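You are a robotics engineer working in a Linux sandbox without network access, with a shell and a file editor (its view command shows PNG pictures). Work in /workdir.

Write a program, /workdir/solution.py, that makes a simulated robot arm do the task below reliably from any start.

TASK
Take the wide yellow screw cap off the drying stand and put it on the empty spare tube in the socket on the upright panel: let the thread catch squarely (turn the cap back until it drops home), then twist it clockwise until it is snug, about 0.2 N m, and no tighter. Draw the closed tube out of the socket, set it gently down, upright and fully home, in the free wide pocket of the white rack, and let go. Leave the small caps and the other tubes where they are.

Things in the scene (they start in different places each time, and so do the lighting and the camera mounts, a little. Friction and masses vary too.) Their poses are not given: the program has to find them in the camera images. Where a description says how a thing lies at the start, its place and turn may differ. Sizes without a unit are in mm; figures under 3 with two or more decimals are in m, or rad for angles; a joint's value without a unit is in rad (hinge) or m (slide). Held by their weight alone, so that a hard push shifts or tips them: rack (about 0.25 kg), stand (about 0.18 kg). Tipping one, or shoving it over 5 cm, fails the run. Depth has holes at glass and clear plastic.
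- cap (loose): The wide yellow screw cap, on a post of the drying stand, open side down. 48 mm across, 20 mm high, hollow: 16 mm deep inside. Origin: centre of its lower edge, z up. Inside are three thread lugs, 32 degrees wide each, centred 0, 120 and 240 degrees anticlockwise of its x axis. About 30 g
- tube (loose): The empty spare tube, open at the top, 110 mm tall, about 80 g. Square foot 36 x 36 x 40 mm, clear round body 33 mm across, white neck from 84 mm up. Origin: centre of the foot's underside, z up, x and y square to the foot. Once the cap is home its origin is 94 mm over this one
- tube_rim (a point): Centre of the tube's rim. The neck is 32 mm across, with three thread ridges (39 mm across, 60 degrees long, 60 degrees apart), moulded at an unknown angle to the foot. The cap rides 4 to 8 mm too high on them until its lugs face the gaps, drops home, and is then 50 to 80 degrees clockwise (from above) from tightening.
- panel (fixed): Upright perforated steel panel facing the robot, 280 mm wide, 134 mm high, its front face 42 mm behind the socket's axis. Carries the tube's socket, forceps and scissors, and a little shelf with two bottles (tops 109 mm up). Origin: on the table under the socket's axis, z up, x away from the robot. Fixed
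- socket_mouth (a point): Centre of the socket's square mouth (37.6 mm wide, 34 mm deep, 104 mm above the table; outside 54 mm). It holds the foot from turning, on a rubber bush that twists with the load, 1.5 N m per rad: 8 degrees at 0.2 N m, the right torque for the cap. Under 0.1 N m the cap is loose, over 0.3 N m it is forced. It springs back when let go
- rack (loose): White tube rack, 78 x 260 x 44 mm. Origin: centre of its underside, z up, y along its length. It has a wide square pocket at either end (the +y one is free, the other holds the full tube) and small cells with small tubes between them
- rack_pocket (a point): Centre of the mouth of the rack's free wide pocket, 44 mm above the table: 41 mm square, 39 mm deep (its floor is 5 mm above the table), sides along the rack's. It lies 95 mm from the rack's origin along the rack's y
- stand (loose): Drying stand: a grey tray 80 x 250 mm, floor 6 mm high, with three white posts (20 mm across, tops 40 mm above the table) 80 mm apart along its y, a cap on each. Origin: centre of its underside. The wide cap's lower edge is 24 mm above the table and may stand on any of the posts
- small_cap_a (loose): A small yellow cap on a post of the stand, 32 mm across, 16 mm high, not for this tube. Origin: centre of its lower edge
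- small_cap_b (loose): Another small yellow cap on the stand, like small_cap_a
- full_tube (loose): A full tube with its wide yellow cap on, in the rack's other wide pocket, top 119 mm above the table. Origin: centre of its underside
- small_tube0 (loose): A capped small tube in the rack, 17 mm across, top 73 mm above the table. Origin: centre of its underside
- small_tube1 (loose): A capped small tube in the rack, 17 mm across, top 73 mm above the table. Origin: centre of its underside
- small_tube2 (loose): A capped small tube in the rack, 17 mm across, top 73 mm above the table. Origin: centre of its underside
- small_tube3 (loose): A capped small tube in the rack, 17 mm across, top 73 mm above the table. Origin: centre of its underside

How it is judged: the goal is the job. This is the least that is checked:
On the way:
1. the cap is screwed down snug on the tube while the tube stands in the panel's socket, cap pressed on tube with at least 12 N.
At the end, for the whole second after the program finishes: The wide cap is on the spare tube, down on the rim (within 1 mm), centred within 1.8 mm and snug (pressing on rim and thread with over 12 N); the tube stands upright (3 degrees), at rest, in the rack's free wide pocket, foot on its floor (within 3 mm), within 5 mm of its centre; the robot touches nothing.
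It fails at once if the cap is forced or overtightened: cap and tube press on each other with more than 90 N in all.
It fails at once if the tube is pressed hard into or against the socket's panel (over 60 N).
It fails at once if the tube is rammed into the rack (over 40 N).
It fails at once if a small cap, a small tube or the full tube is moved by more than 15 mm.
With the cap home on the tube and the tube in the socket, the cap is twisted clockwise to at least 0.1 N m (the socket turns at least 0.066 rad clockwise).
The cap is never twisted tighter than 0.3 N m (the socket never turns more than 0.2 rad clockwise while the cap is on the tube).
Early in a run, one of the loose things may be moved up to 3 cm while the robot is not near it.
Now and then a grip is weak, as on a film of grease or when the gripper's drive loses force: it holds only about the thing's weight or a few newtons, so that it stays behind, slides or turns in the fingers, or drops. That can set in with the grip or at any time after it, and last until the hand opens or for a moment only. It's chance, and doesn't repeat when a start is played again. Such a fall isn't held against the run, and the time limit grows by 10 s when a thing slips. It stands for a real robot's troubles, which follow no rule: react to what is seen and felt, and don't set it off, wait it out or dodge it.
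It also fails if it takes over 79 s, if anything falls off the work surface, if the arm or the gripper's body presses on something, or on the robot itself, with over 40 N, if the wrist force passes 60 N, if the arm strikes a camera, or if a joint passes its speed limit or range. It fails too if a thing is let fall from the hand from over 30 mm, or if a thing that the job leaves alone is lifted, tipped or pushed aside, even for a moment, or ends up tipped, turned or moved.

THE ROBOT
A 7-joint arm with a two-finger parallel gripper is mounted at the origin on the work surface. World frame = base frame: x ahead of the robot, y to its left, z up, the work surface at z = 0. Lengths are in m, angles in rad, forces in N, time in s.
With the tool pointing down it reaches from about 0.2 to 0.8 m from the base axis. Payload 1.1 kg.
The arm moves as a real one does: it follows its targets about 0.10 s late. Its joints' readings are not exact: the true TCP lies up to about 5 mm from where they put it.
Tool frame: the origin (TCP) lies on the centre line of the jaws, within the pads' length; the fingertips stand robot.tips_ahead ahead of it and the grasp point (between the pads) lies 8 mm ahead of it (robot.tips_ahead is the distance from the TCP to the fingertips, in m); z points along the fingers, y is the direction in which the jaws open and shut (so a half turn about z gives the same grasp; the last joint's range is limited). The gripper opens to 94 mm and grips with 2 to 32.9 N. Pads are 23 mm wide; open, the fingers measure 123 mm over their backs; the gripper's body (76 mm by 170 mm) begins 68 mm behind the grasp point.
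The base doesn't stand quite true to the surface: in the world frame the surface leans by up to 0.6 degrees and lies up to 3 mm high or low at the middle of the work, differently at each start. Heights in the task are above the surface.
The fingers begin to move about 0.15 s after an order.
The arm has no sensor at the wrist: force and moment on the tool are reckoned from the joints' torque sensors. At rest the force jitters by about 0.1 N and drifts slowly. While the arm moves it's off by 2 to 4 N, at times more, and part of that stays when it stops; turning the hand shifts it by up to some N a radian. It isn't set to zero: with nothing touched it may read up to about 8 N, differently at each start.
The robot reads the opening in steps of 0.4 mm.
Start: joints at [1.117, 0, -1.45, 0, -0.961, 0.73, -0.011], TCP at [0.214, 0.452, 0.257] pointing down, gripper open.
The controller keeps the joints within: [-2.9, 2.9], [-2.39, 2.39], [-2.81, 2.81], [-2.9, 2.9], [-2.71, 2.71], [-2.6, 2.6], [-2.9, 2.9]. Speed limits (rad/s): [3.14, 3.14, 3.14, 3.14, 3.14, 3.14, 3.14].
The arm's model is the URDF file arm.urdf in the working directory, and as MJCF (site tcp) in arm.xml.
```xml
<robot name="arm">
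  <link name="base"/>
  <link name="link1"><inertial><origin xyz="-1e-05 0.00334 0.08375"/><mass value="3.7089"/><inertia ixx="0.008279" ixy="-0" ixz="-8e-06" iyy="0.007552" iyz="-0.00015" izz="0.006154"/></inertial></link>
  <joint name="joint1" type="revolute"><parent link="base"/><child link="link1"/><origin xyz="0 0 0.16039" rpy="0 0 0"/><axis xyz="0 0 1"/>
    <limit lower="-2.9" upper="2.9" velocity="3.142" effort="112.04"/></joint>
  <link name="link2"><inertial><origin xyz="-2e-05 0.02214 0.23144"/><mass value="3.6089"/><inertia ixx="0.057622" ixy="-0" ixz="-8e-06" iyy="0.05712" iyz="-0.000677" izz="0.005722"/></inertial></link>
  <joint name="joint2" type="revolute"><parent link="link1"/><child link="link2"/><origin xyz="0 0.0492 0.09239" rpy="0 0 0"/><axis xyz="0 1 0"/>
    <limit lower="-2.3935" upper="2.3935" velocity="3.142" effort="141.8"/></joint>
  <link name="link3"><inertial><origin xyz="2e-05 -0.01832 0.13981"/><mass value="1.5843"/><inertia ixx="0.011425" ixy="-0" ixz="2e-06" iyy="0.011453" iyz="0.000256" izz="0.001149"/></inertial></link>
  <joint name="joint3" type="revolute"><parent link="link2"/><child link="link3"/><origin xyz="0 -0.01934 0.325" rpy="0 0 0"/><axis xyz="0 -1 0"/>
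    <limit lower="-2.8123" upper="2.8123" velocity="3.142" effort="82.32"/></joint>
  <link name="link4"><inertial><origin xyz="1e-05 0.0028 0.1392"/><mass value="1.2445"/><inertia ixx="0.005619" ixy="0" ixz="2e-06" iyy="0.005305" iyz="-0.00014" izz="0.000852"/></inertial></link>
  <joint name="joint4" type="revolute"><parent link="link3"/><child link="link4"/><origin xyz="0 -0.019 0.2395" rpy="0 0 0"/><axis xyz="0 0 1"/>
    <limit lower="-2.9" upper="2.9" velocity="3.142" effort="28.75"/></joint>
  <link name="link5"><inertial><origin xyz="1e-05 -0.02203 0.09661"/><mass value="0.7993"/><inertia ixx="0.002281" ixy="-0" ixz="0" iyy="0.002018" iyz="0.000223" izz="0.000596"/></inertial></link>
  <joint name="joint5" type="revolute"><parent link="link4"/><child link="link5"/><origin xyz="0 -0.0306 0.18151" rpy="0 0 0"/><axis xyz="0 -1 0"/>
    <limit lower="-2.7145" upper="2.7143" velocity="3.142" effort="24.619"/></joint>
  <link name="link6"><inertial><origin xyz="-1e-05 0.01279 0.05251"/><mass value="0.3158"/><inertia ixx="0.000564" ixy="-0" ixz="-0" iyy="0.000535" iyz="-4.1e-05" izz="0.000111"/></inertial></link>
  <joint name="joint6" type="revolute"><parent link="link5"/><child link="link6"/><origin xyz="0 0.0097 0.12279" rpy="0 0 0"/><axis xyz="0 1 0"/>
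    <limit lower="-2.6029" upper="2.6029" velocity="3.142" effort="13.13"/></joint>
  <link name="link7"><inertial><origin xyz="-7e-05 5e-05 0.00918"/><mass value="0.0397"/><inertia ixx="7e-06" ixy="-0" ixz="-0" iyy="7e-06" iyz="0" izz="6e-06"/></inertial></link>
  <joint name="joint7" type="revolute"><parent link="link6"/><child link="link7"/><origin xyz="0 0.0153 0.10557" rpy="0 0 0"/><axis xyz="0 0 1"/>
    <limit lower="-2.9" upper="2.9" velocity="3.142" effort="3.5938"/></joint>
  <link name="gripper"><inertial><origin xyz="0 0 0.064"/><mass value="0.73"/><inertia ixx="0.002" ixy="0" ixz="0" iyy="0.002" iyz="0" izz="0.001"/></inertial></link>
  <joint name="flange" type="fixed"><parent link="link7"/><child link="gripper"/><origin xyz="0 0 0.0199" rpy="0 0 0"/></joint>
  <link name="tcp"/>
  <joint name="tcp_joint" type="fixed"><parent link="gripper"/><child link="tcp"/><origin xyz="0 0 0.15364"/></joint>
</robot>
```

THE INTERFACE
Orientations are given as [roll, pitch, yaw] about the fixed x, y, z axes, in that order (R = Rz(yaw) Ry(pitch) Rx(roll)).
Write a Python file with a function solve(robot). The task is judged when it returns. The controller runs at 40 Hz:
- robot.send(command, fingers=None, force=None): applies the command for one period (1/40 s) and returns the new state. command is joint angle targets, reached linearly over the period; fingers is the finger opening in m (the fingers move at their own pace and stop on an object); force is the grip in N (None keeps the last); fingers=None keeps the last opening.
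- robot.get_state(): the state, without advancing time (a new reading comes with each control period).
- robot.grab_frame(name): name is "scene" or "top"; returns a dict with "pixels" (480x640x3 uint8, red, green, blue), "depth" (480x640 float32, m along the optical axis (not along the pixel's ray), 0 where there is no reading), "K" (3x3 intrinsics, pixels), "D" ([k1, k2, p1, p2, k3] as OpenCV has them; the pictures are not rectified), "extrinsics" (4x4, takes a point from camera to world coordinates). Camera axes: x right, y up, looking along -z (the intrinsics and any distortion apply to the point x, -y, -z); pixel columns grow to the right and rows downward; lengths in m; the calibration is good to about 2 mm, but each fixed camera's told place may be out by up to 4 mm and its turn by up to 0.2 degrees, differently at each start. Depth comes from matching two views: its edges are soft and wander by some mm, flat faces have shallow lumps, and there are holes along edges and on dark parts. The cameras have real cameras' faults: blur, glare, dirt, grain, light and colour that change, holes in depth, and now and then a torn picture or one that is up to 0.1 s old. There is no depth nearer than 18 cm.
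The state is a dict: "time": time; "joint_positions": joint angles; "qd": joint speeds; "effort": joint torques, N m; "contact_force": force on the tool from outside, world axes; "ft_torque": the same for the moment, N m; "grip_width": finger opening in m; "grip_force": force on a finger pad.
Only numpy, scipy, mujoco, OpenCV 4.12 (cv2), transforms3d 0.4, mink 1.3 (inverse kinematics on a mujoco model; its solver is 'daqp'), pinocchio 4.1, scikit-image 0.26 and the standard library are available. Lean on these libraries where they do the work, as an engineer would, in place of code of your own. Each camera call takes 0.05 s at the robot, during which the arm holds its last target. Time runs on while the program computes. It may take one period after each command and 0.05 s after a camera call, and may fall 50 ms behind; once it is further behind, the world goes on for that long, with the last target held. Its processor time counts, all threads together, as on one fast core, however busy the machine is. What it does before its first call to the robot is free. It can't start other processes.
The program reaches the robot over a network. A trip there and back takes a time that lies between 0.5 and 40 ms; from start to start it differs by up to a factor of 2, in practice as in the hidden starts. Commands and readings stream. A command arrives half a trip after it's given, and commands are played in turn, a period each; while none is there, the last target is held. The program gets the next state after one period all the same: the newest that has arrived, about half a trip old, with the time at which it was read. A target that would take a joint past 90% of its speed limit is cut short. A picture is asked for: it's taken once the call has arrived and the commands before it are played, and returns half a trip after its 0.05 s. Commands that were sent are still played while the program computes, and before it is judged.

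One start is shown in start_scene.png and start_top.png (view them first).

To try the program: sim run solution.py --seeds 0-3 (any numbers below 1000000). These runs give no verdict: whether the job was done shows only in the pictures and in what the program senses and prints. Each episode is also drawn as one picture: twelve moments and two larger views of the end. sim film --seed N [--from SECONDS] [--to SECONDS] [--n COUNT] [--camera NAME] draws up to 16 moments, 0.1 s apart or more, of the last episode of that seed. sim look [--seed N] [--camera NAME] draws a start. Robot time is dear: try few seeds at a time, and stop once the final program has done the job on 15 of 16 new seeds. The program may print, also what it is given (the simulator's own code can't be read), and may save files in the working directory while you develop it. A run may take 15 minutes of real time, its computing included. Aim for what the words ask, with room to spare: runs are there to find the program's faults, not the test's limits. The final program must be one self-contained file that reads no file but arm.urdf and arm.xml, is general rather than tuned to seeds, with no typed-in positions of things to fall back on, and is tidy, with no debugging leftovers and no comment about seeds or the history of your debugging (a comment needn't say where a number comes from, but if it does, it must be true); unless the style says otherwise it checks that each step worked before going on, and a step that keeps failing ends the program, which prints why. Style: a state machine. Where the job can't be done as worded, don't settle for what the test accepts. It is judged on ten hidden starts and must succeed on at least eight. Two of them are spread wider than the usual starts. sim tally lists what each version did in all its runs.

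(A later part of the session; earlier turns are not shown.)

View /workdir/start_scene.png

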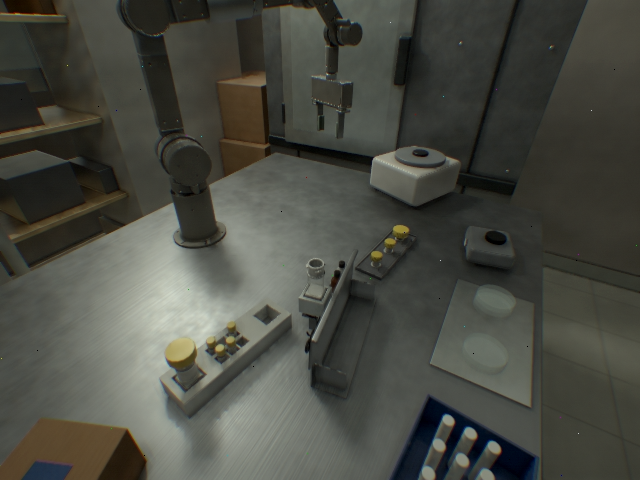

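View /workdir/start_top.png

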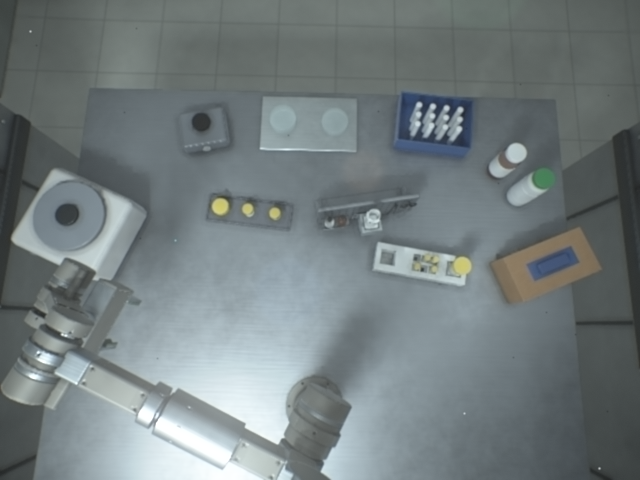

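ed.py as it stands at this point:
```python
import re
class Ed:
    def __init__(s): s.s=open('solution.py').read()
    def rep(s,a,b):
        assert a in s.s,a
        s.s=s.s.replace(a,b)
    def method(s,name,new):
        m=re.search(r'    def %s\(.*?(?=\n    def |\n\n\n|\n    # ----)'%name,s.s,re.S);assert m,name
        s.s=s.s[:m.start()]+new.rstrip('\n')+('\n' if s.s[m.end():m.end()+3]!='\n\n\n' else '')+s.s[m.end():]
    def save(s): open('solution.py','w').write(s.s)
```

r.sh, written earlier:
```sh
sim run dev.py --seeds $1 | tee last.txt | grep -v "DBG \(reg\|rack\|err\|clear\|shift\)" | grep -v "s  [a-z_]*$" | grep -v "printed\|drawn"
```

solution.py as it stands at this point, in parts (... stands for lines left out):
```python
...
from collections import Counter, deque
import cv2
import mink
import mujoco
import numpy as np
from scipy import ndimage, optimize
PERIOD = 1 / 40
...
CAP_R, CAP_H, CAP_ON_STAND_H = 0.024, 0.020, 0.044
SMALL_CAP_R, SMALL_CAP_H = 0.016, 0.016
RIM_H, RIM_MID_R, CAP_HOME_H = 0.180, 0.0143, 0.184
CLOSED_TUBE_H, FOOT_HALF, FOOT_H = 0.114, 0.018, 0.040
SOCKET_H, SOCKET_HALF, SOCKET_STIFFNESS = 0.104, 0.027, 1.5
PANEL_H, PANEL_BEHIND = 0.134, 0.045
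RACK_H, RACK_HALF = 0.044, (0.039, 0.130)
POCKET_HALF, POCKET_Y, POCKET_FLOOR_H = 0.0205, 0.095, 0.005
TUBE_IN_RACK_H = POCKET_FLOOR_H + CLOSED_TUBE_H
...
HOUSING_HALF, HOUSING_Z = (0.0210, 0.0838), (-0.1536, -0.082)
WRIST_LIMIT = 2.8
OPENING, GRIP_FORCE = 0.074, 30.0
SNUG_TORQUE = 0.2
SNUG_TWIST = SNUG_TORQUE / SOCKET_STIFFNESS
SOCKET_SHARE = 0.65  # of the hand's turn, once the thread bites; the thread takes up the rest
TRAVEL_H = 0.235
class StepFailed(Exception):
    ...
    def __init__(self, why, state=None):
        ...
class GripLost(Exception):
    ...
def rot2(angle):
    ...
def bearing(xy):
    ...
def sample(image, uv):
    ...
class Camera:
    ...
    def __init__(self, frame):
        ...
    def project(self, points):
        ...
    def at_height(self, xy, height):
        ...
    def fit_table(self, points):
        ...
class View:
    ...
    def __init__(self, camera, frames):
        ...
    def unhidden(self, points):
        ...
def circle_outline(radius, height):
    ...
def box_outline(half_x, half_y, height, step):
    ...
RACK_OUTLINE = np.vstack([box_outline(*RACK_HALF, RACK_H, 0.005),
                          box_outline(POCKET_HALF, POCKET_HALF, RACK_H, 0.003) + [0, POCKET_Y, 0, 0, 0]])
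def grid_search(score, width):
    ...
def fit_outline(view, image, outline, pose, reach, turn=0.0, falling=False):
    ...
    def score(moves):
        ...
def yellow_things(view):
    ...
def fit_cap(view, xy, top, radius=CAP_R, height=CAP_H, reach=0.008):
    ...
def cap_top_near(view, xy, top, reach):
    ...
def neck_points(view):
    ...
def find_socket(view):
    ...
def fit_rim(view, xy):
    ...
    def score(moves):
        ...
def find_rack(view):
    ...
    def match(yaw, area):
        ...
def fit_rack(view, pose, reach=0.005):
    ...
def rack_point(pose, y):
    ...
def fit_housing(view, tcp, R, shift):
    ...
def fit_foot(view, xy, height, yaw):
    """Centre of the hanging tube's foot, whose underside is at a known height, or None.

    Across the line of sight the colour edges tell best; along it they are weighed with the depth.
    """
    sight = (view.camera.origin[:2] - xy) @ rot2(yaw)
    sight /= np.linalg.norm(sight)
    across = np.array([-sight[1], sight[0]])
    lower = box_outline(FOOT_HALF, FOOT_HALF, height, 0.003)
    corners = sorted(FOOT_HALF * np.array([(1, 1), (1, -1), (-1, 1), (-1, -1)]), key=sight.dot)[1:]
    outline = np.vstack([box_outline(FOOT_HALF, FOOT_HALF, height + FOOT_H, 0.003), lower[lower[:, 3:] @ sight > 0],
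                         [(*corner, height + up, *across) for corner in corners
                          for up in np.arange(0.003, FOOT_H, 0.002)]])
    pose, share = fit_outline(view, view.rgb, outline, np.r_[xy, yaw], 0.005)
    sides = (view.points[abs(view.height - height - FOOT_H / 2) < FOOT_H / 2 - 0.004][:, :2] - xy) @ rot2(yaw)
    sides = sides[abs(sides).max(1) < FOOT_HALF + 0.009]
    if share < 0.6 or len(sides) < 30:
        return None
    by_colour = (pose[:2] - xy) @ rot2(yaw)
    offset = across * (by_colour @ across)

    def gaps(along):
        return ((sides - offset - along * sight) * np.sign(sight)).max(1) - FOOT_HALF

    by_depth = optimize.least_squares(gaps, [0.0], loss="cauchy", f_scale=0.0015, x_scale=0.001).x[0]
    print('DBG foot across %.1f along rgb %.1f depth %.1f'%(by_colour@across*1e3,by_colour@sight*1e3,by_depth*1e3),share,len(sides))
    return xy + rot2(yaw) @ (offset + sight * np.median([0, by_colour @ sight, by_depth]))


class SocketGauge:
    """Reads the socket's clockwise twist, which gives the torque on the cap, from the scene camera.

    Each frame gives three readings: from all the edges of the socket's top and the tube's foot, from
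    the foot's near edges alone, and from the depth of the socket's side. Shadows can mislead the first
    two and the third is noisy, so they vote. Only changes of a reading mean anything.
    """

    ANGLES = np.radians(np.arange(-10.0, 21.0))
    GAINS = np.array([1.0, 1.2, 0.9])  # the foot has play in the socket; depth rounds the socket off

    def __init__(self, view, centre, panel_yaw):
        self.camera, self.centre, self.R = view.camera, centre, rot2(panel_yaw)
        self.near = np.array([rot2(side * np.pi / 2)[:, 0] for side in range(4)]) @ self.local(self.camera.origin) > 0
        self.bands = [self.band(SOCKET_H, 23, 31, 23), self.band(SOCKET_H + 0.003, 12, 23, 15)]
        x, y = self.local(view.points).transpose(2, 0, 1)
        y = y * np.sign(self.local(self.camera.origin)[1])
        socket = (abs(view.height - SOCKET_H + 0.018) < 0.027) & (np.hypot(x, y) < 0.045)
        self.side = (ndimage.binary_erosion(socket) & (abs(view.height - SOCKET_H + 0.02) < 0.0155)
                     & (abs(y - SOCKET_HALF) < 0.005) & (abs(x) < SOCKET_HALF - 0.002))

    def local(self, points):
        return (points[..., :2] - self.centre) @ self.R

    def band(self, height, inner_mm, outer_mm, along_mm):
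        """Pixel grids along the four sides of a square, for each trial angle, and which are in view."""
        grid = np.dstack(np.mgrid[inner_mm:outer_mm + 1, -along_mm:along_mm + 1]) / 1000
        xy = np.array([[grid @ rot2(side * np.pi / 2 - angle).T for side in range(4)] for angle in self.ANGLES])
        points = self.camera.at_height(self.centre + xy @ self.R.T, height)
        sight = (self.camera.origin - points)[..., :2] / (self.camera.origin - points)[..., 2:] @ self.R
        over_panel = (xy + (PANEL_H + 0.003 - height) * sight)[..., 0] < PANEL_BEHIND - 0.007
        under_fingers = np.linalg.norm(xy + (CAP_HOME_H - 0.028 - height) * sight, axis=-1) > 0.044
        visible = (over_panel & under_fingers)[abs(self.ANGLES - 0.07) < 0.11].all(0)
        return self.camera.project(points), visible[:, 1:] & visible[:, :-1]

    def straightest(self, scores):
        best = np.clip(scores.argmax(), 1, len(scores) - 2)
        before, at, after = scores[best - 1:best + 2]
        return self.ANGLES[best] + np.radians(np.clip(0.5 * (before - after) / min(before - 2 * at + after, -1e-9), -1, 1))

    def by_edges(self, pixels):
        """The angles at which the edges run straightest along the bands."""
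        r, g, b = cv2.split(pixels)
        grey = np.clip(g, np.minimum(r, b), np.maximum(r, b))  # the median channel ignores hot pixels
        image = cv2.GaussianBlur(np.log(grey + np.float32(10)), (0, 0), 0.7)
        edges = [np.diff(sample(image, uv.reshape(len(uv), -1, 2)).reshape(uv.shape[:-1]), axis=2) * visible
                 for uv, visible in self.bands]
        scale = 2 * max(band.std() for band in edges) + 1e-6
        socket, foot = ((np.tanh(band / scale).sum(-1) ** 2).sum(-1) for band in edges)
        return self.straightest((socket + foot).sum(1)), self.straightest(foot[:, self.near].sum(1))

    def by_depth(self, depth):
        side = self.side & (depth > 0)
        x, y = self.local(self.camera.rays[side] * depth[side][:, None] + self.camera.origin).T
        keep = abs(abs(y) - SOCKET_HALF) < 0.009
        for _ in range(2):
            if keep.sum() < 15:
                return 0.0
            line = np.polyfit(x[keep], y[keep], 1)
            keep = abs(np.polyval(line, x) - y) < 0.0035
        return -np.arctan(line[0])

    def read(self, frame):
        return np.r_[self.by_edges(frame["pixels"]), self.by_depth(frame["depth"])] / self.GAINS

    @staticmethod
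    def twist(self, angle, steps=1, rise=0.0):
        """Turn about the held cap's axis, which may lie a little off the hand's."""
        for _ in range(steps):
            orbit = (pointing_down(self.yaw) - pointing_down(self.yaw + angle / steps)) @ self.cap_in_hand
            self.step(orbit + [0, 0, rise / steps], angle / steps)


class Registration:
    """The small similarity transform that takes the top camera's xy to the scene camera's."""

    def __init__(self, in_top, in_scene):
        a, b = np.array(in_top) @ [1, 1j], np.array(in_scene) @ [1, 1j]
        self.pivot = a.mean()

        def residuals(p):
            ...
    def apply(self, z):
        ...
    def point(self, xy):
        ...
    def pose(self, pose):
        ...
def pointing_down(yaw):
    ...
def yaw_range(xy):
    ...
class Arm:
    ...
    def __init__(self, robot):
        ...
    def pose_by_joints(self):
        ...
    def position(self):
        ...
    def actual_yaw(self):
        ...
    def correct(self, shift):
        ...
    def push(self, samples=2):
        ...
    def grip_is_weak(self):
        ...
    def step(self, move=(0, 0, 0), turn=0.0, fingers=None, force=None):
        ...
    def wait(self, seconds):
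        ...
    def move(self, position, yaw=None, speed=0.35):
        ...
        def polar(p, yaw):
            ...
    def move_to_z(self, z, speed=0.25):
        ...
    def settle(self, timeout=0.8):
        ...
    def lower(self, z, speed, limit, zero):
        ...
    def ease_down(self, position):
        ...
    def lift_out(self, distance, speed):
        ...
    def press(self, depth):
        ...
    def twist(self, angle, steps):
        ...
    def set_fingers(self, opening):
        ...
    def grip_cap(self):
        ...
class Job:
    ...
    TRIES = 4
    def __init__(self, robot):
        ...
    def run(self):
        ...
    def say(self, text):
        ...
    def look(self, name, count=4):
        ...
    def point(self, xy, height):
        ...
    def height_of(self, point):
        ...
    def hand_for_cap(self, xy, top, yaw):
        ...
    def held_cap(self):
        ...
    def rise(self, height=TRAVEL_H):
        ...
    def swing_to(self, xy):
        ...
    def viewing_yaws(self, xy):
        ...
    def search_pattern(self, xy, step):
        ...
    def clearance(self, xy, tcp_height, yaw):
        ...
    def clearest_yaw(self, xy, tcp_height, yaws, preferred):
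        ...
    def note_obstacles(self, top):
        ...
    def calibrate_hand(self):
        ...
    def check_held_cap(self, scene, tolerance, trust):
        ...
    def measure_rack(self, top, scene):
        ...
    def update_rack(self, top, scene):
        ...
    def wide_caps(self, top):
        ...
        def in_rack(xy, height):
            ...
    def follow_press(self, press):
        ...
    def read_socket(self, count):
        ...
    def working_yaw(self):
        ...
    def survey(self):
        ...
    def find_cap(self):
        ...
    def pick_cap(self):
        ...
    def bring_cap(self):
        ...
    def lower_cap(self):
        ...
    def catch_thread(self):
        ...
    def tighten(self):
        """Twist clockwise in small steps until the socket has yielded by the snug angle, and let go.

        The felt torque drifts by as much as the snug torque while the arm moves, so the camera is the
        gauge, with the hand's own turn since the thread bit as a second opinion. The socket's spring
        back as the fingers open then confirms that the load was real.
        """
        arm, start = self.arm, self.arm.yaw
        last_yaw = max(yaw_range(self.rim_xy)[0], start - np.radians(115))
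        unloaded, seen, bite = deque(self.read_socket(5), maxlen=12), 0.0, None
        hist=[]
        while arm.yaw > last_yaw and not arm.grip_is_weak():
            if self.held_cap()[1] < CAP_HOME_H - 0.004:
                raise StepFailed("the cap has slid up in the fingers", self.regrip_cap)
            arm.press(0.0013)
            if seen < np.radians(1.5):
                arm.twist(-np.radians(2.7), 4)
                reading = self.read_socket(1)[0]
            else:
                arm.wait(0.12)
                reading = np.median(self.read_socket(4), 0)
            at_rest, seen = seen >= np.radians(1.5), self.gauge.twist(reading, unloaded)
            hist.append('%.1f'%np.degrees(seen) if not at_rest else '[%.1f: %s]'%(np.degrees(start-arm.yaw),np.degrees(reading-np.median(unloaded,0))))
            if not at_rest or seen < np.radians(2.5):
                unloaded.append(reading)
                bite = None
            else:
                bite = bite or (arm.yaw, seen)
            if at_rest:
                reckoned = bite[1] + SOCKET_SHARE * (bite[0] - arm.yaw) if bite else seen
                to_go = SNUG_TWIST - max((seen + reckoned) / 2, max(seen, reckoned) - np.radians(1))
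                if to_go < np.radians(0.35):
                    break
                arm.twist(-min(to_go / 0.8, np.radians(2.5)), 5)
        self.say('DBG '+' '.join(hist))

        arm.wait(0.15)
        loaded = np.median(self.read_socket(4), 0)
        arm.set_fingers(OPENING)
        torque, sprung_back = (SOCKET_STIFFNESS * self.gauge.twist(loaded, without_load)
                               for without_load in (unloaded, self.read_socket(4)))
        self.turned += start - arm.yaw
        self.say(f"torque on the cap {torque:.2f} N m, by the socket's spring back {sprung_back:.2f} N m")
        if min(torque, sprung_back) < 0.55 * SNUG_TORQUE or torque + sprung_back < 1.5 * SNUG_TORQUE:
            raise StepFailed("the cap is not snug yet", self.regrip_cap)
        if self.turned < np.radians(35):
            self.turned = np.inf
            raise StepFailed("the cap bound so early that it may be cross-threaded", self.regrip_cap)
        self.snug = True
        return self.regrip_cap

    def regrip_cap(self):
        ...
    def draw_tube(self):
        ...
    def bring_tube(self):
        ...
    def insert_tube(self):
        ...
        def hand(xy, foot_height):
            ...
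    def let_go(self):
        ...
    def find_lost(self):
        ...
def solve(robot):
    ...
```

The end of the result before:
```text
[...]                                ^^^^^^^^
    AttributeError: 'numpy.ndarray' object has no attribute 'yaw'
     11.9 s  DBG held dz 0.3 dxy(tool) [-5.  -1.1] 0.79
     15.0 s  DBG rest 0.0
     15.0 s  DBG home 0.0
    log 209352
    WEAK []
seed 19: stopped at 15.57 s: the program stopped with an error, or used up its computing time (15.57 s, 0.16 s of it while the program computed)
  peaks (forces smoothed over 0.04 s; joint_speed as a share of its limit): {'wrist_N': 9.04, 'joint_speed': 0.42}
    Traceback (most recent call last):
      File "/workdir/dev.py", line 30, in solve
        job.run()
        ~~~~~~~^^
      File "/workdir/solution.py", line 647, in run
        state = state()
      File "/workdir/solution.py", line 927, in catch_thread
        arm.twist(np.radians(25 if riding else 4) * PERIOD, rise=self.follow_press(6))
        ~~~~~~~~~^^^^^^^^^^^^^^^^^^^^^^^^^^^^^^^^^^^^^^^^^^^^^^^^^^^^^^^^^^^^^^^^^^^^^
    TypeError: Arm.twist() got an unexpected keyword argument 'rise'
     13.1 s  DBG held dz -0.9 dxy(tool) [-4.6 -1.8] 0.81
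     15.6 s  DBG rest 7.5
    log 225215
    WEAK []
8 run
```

```bash
cd /workdir; python - <<'E'
from ed import *
e=Ed()
a=e.s.index("    @staticmethod\n    def twist(");b=e.s.index("class Registration")
new=e.s[a+len("    @staticmethod\n"):b].rstrip()+"\n"
e.s=e.s[:a]+'''    @staticmethod
    def change(reading, unloaded):
        """The twist that a reading shows against readings without load."""
        change = reading - np.median(unloaded, 0)
        return max(np.median(change), change[2] - max(np.std(unloaded, 0)[2], np.radians(1.5)))


'''+e.s[b:]
e.method('twist',new);e.rep("self.gauge.twist(","self.gauge.change(");e.save()
E
sh r.sh 10 | grep -v "cap S-T\|DBG pre\|DBG offset\|cap on tube" | tee o.txt; grep -q Traceback o.txt || sh r.sh 13-19 | grep -v "cap S-T\|DBG pre\|DBG offset\|cap on tube"
```

```text
seed 10: ran (44.53 s, 0.27 s of it while the program computed)
  peaks (forces smoothed over 0.04 s; joint_speed as a share of its limit): {'wrist_N': 13.8, 'joint_speed': 0.63}
     12.7 s  DBG held dz -0.3 dxy(tool) [-0.  -0.5] 0.83
     15.3 s  DBG rest 5.7
     17.2 s  DBG home -0.5
     23.9 s  DBG 0.8 1.2 1.0 0.9 1.1 0.8 0.5 0.4 0.2 0.1 1.4 -0.0 0.0 -0.2 0.1 -0.1 -0.3 0.0 -0.2 -0.1 -0.2 0.6 0.6 2.3 [64.8: [ 2.5  2.2 -0.2]] [67.3: [3.5 2.9 1.7]] [69.8: [6.5 5.1 2.8]] [72.3: [9.  8.2 5.3]] [72.8: [9.4 8.6 4.3]]
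     25.2 s  torque on the cap 0.23 N m, by the socket's spring back 0.23 N m
     34.0 s  DBG held dz 1.6 dxy(tool) [ 7.2 -0.1] 0.83
    DBG foot across 0.4 along rgb 1.0 depth -1.0 0.975609756097561 86
     37.9 s  DBG foot -1.6
     39.5 s  DBG final dz -0.7 dxy [1.8 0.1] 1.00
    CHECK cap-pocket (top cam) [2.9 1.9] rack moved [-0.2 -0.9 -0.2]
    log 245140
    WEAK []
1 run
seed 13: ran (44.48 s, 0.21 s of it while the program computed)
  peaks (forces smoothed over 0.04 s; joint_speed as a share of its limit): {'wrist_N': 15.41, 'joint_speed': 0.65}
     13.3 s  DBG held dz -1.3 dxy(tool) [-1.3 -1.4] 0.81
     16.4 s  DBG rest 0.3
     16.4 s  DBG home 0.3
     23.9 s  DBG 0.6 1.1 0.1 0.9 1.2 0.9 0.7 0.6 0.7 0.5 0.2 0.1 0.3 0.3 0.3 0.0 1.0 -0.1 0.4 0.5 0.6 0.5 0.5 0.4 1.2 1.0 2.0 [72.9: [3.7 2.3 2.2]] [75.4: [5.1 3.2 4.1]] [77.9: [7.4 5.4 5.9]] [80.1: [8.4 6.3 6.6]] [81.0: [9.6 7.5 8.7]]
     25.2 s  torque on the cap 0.21 N m, by the socket's spring back 0.23 N m
     33.8 s  DBG held dz -2.5 dxy(tool) [1.4 1.1] 0.73
    DBG foot across 0.9 along rgb -2.3 depth -4.0 1.0 110
     37.5 s  DBG foot 0.1
     39.1 s  DBG final dz 0.3 dxy [ 1.2 -1. ] 1.00
    CHECK cap-pocket (top cam) [ 6.5 -1.2] rack moved [-0.6 -1.3  0.5]
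    log 241508
    WEAK []
seed 14: ran (58.13 s, 0.15 s of it while the program computed)
  peaks (forces smoothed over 0.04 s; joint_speed as a share of its limit): {'wrist_N': 16.98, 'joint_speed': 0.57}
      8.0 s  pick_cap failed: the grip on the cap is weak
     19.6 s  DBG held dz -1.7 dxy(tool) [-9.  -3.9] 0.83
     22.2 s  DBG rest 6.0
     25.9 s  DBG home 2.0
     35.5 s  DBG 1.6 [2.7: [2.  2.4 1.1]] [5.2: [2.2 2.3 0.8]] [7.7: [1.  2.3 0.6]] 1.8 [12.9: [1.5 2.4 0.6]] [15.4: [1.1 2.2 0.6]] 1.1 0.7 0.9 1.3 1.0 -0.1 2.0 [36.8: [ 2.7  1.6 -0. ]] [39.3: [1.4 1.8 0.4]] 1.4 1.2 0.7 1.3 0.9 1.5 1.4 1.2 1.2 0.4 1.7 [71.5: [2.9 3.7 1.7]] [74.0: [3.2 3.7 3.2]] [76.5: [3.4 3.3 3.9]] [79.0: [3.6 4.9 4.2]] [80.1: [4.4 5.8 4.8]]
     36.7 s  torque on the cap 0.13 N m, by the socket's spring back 0.24 N m
     40.4 s  draw_tube failed: the tube does not come with the hand
     48.7 s  DBG held dz -0.8 dxy(tool) [-1.8  0.6] 0.83
    DBG foot across 1.1 along rgb -0.8 depth -3.4 1.0 283
     52.4 s  DBG foot 0.3
     53.9 s  DBG final dz -0.1 dxy [-1. -1.] 1.00
    CHECK cap-pocket (top cam) [ 0.2 -1.2] rack moved [-0.2  0.3  0.1]
    log 225437
    WEAK [(7.0, 6.5, 'pick_cap'), (16.9, 30.0, 'bring_cap'), (39.9, 0.7, 'draw_tube')]
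seed 15: ran (52.88 s, 0.32 s of it while the program computed)
  peaks (forces smoothed over 0.04 s; joint_speed as a share of its limit): {'wrist_N': 11.07, 'joint_speed': 0.53}
      8.3 s  pick_cap failed: the grip on the cap is weak
     19.5 s  DBG held dz 0.4 dxy(tool) [-0.8 -0.9] 0.79
     22.3 s  DBG rest 2.4
     26.6 s  DBG home -0.5
     34.4 s  DBG -0.6 -0.2 0.0 0.3 -0.0 2.0 [16.2: [0.4 0.6 0.6]] 2.2 [21.4: [-1.  -0.4  1.7]] -0.6 -0.8 2.4 [32.0: [-0.2 -1.  -1.3]] -0.7 -1.0 -0.4 0.5 1.3 -1.0 -0.2 0.2 0.6 1.2 1.6 [64.2: [2.8 2.8 1.7]] [66.7: [1.7 2.4 2.1]] [69.2: [4.8 5.  2.2]] [71.7: [5.9 5.9 3.4]] [73.5: [7.8 7.5 4.4]]
     35.6 s  torque on the cap 0.19 N m, by the socket's spring back 0.18 N m
     43.6 s  DBG held dz 0.5 dxy(tool) [0.4 0.4] 1.00
    DBG foot across 0.8 along rgb -0.4 depth -4.1 1.0 229
     47.3 s  DBG foot 0.2
     48.8 s  DBG final dz 0.1 dxy [-0.7 -0.4] 1.00
    CHECK cap-pocket (top cam) [1.6 0.2] rack moved [-0.   0.3  0.1]
    log 203862
    WEAK [(7.3, 10.8, 'pick_cap')]
seed 16: ran (43.5 s, 0.12 s of it while the program computed)
  peaks (forces smoothed over 0.04 s; joint_speed as a share of its limit): {'wrist_N': 12.88, 'joint_speed': 0.4}
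     13.4 s  DBG held dz 0.3 dxy(tool) [0.1 0.7] 0.79
     16.0 s  DBG rest 5.7
     18.2 s  DBG home -0.2
     24.7 s  DBG 1.5 [2.7: [-0.7  0.4 -2.6]] 0.1 -0.4 0.9 1.1 0.7 0.0 0.0 0.8 -0.7 0.7 -0.7 1.0 0.0 -1.1 -0.2 -0.1 -0.4 -0.3 -0.0 -0.1 0.7 3.3 [64.6: [ 4.1  3.4 -0.6]] [67.1: [5.8 4.3 1.5]] [69.6: [8.2 6.5 1.1]] [70.9: [9.  7.5 2.6]]
     25.9 s  torque on the cap 0.20 N m, by the socket's spring back 0.17 N m
     34.1 s  DBG held dz -0.3 dxy(tool) [-0.7 -2.2] 0.69
    DBG foot across -0.7 along rgb -2.0 depth -3.6 1.0 86
     37.7 s  DBG foot 1.3
     39.3 s  DBG final dz -0.0 dxy [ 2.3 -7.5] 1.00
    CHECK cap-pocket (top cam) [ 1.7 -0.5] rack moved [-0.1 -1.2 -0.2]
    log 214124
    WEAK []
seed 17: ran (44.03 s, 0.21 s of it while the program computed)
  peaks (forces smoothed over 0.04 s; joint_speed as a share of its limit): {'wrist_N': 12.75, 'joint_speed': 0.54}
     12.0 s  DBG held dz 0.7 dxy(tool) [-1.7 -0.4] 0.81
     14.6 s  DBG rest 5.6
     17.6 s  DBG home 0.6
     24.9 s  DBG 0.1 0.1 0.3 0.2 -0.1 0.2 -0.6 1.0 -0.8 -0.6 -0.9 -0.7 -0.1 1.3 -0.1 -0.1 -0.2 -0.2 -0.1 0.1 0.2 0.2 0.1 0.3 1.9 [67.5: [2.2 2.1 2.1]] [70.0: [3.6 3.1 3.9]] [72.5: [5.8 4.3 5. ]] [75.0: [6.4 5.3 6.9]] [76.2: [7.3 5.8 7. ]]
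     26.2 s  torque on the cap 0.17 N m, by the socket's spring back 0.17 N m
     34.7 s  DBG held dz 1.4 dxy(tool) [-0.   0.6] 1.00
    DBG foot across -0.3 along rgb -0.3 depth -1.2 1.0 225
     38.5 s  DBG foot -0.3
     40.0 s  DBG final dz 0.6 dxy [ 1.5 -0.5] 1.00
    CHECK cap-pocket (top cam) [2.4 0.3] rack moved [-0.   1.1  0. ]
    log 236191
    WEAK []
seed 18: ran (43.85 s, 0.34 s of it while the program computed)
  peaks (forces smoothed over 0.04 s; joint_speed as a share of its limit): {'wrist_N': 16.62, 'joint_speed': 0.57}
     12.1 s  DBG held dz 0.2 dxy(tool) [-2.  -0.4] 0.83
     15.1 s  DBG rest -0.0
     15.1 s  DBG home -0.0
     24.8 s  DBG 1.6 [2.7: [0.3 0.2 2. ]] 2.6 [7.9: [0.1 0.1 0.3]] -0.0 -0.0 0.0 0.3 0.5 0.6 0.5 1.3 1.5 [34.7: [1.8 1.5 1.7]] [37.2: [ 1.6  1.3 -0.8]] 0.7 -0.9 -1.0 -0.1 1.0 -1.3 -1.2 1.3 -0.3 -0.6 3.6 [69.4: [-0.6 -0.4  1.9]] -0.1 0.5 0.2 1.7 [82.7: [3.9 3.  0.7]] [85.2: [5.6 4.6 2.3]] [87.7: [8.2 6.7 5.6]] [89.1: [8.7 7.5 5.8]]
     26.1 s  torque on the cap 0.20 N m, by the socket's spring back 0.28 N m
     34.2 s  DBG held dz 0.9 dxy(tool) [ 1.1 -1.2] 0.77
    DBG foot across 2.1 along rgb -0.9 depth -3.0 1.0 211
     38.0 s  DBG foot -0.0
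     39.5 s  DBG final dz -0.1 dxy [-1.3 -0.8] 1.00
    CHECK cap-pocket (top cam) [ 0.1 -1.3] rack moved [-0.4  0.8  0.2]
    log 209352
    WEAK []
seed 19: ran (49.25 s, 0.39 s of it while the program computed)
  peaks (forces smoothed over 0.04 s; joint_speed as a share of its limit): {'wrist_N': 14.48, 'joint_speed': 0.48}
     13.2 s  DBG held dz -0.2 dxy(tool) [-3.9 -1.3] 0.81
     15.7 s  DBG rest 7.0
     17.5 s  DBG home 0.3
     25.8 s  DBG -0.1 0.5 2.1 [8.1: [ 0.7  0.5 -0.7]] 0.9 1.0 0.8 0.3 0.9 0.3 2.3 [29.5: [0.2 0.4 0.8]] 0.0 0.0 0.6 0.3 0.3 0.3 0.0 -0.0 0.7 2.2 [59.0: [1.1 1.  0.9]] 2.1 [64.2: [2.9 2.2 2.5]] [66.7: [4.7 4.5 4.5]] [69.2: [6.  5.4 3.5]] [71.7: [7.2 6.7 5.8]] [72.4: [8.1 7.3 5.2]]
     27.1 s  torque on the cap 0.19 N m, by the socket's spring back 0.23 N m
     31.8 s  draw_tube failed: the tube does not come with the hand
     39.6 s  DBG held dz -0.2 dxy(tool) [ 0.  -0.9] 0.69
    DBG foot across 3.0 along rgb -1.7 depth -4.0 0.983739837398374 307
     43.3 s  DBG foot 0.8
     44.9 s  DBG final dz 0.3 dxy [-1.9 -2.3] 1.00
    CHECK cap-pocket (top cam) [-0.4 -1.2] rack moved [-0.1  0.4  0.2]
    log 225215
    WEAK [(31.3, 2.1, 'draw_tube')]
7 run
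```

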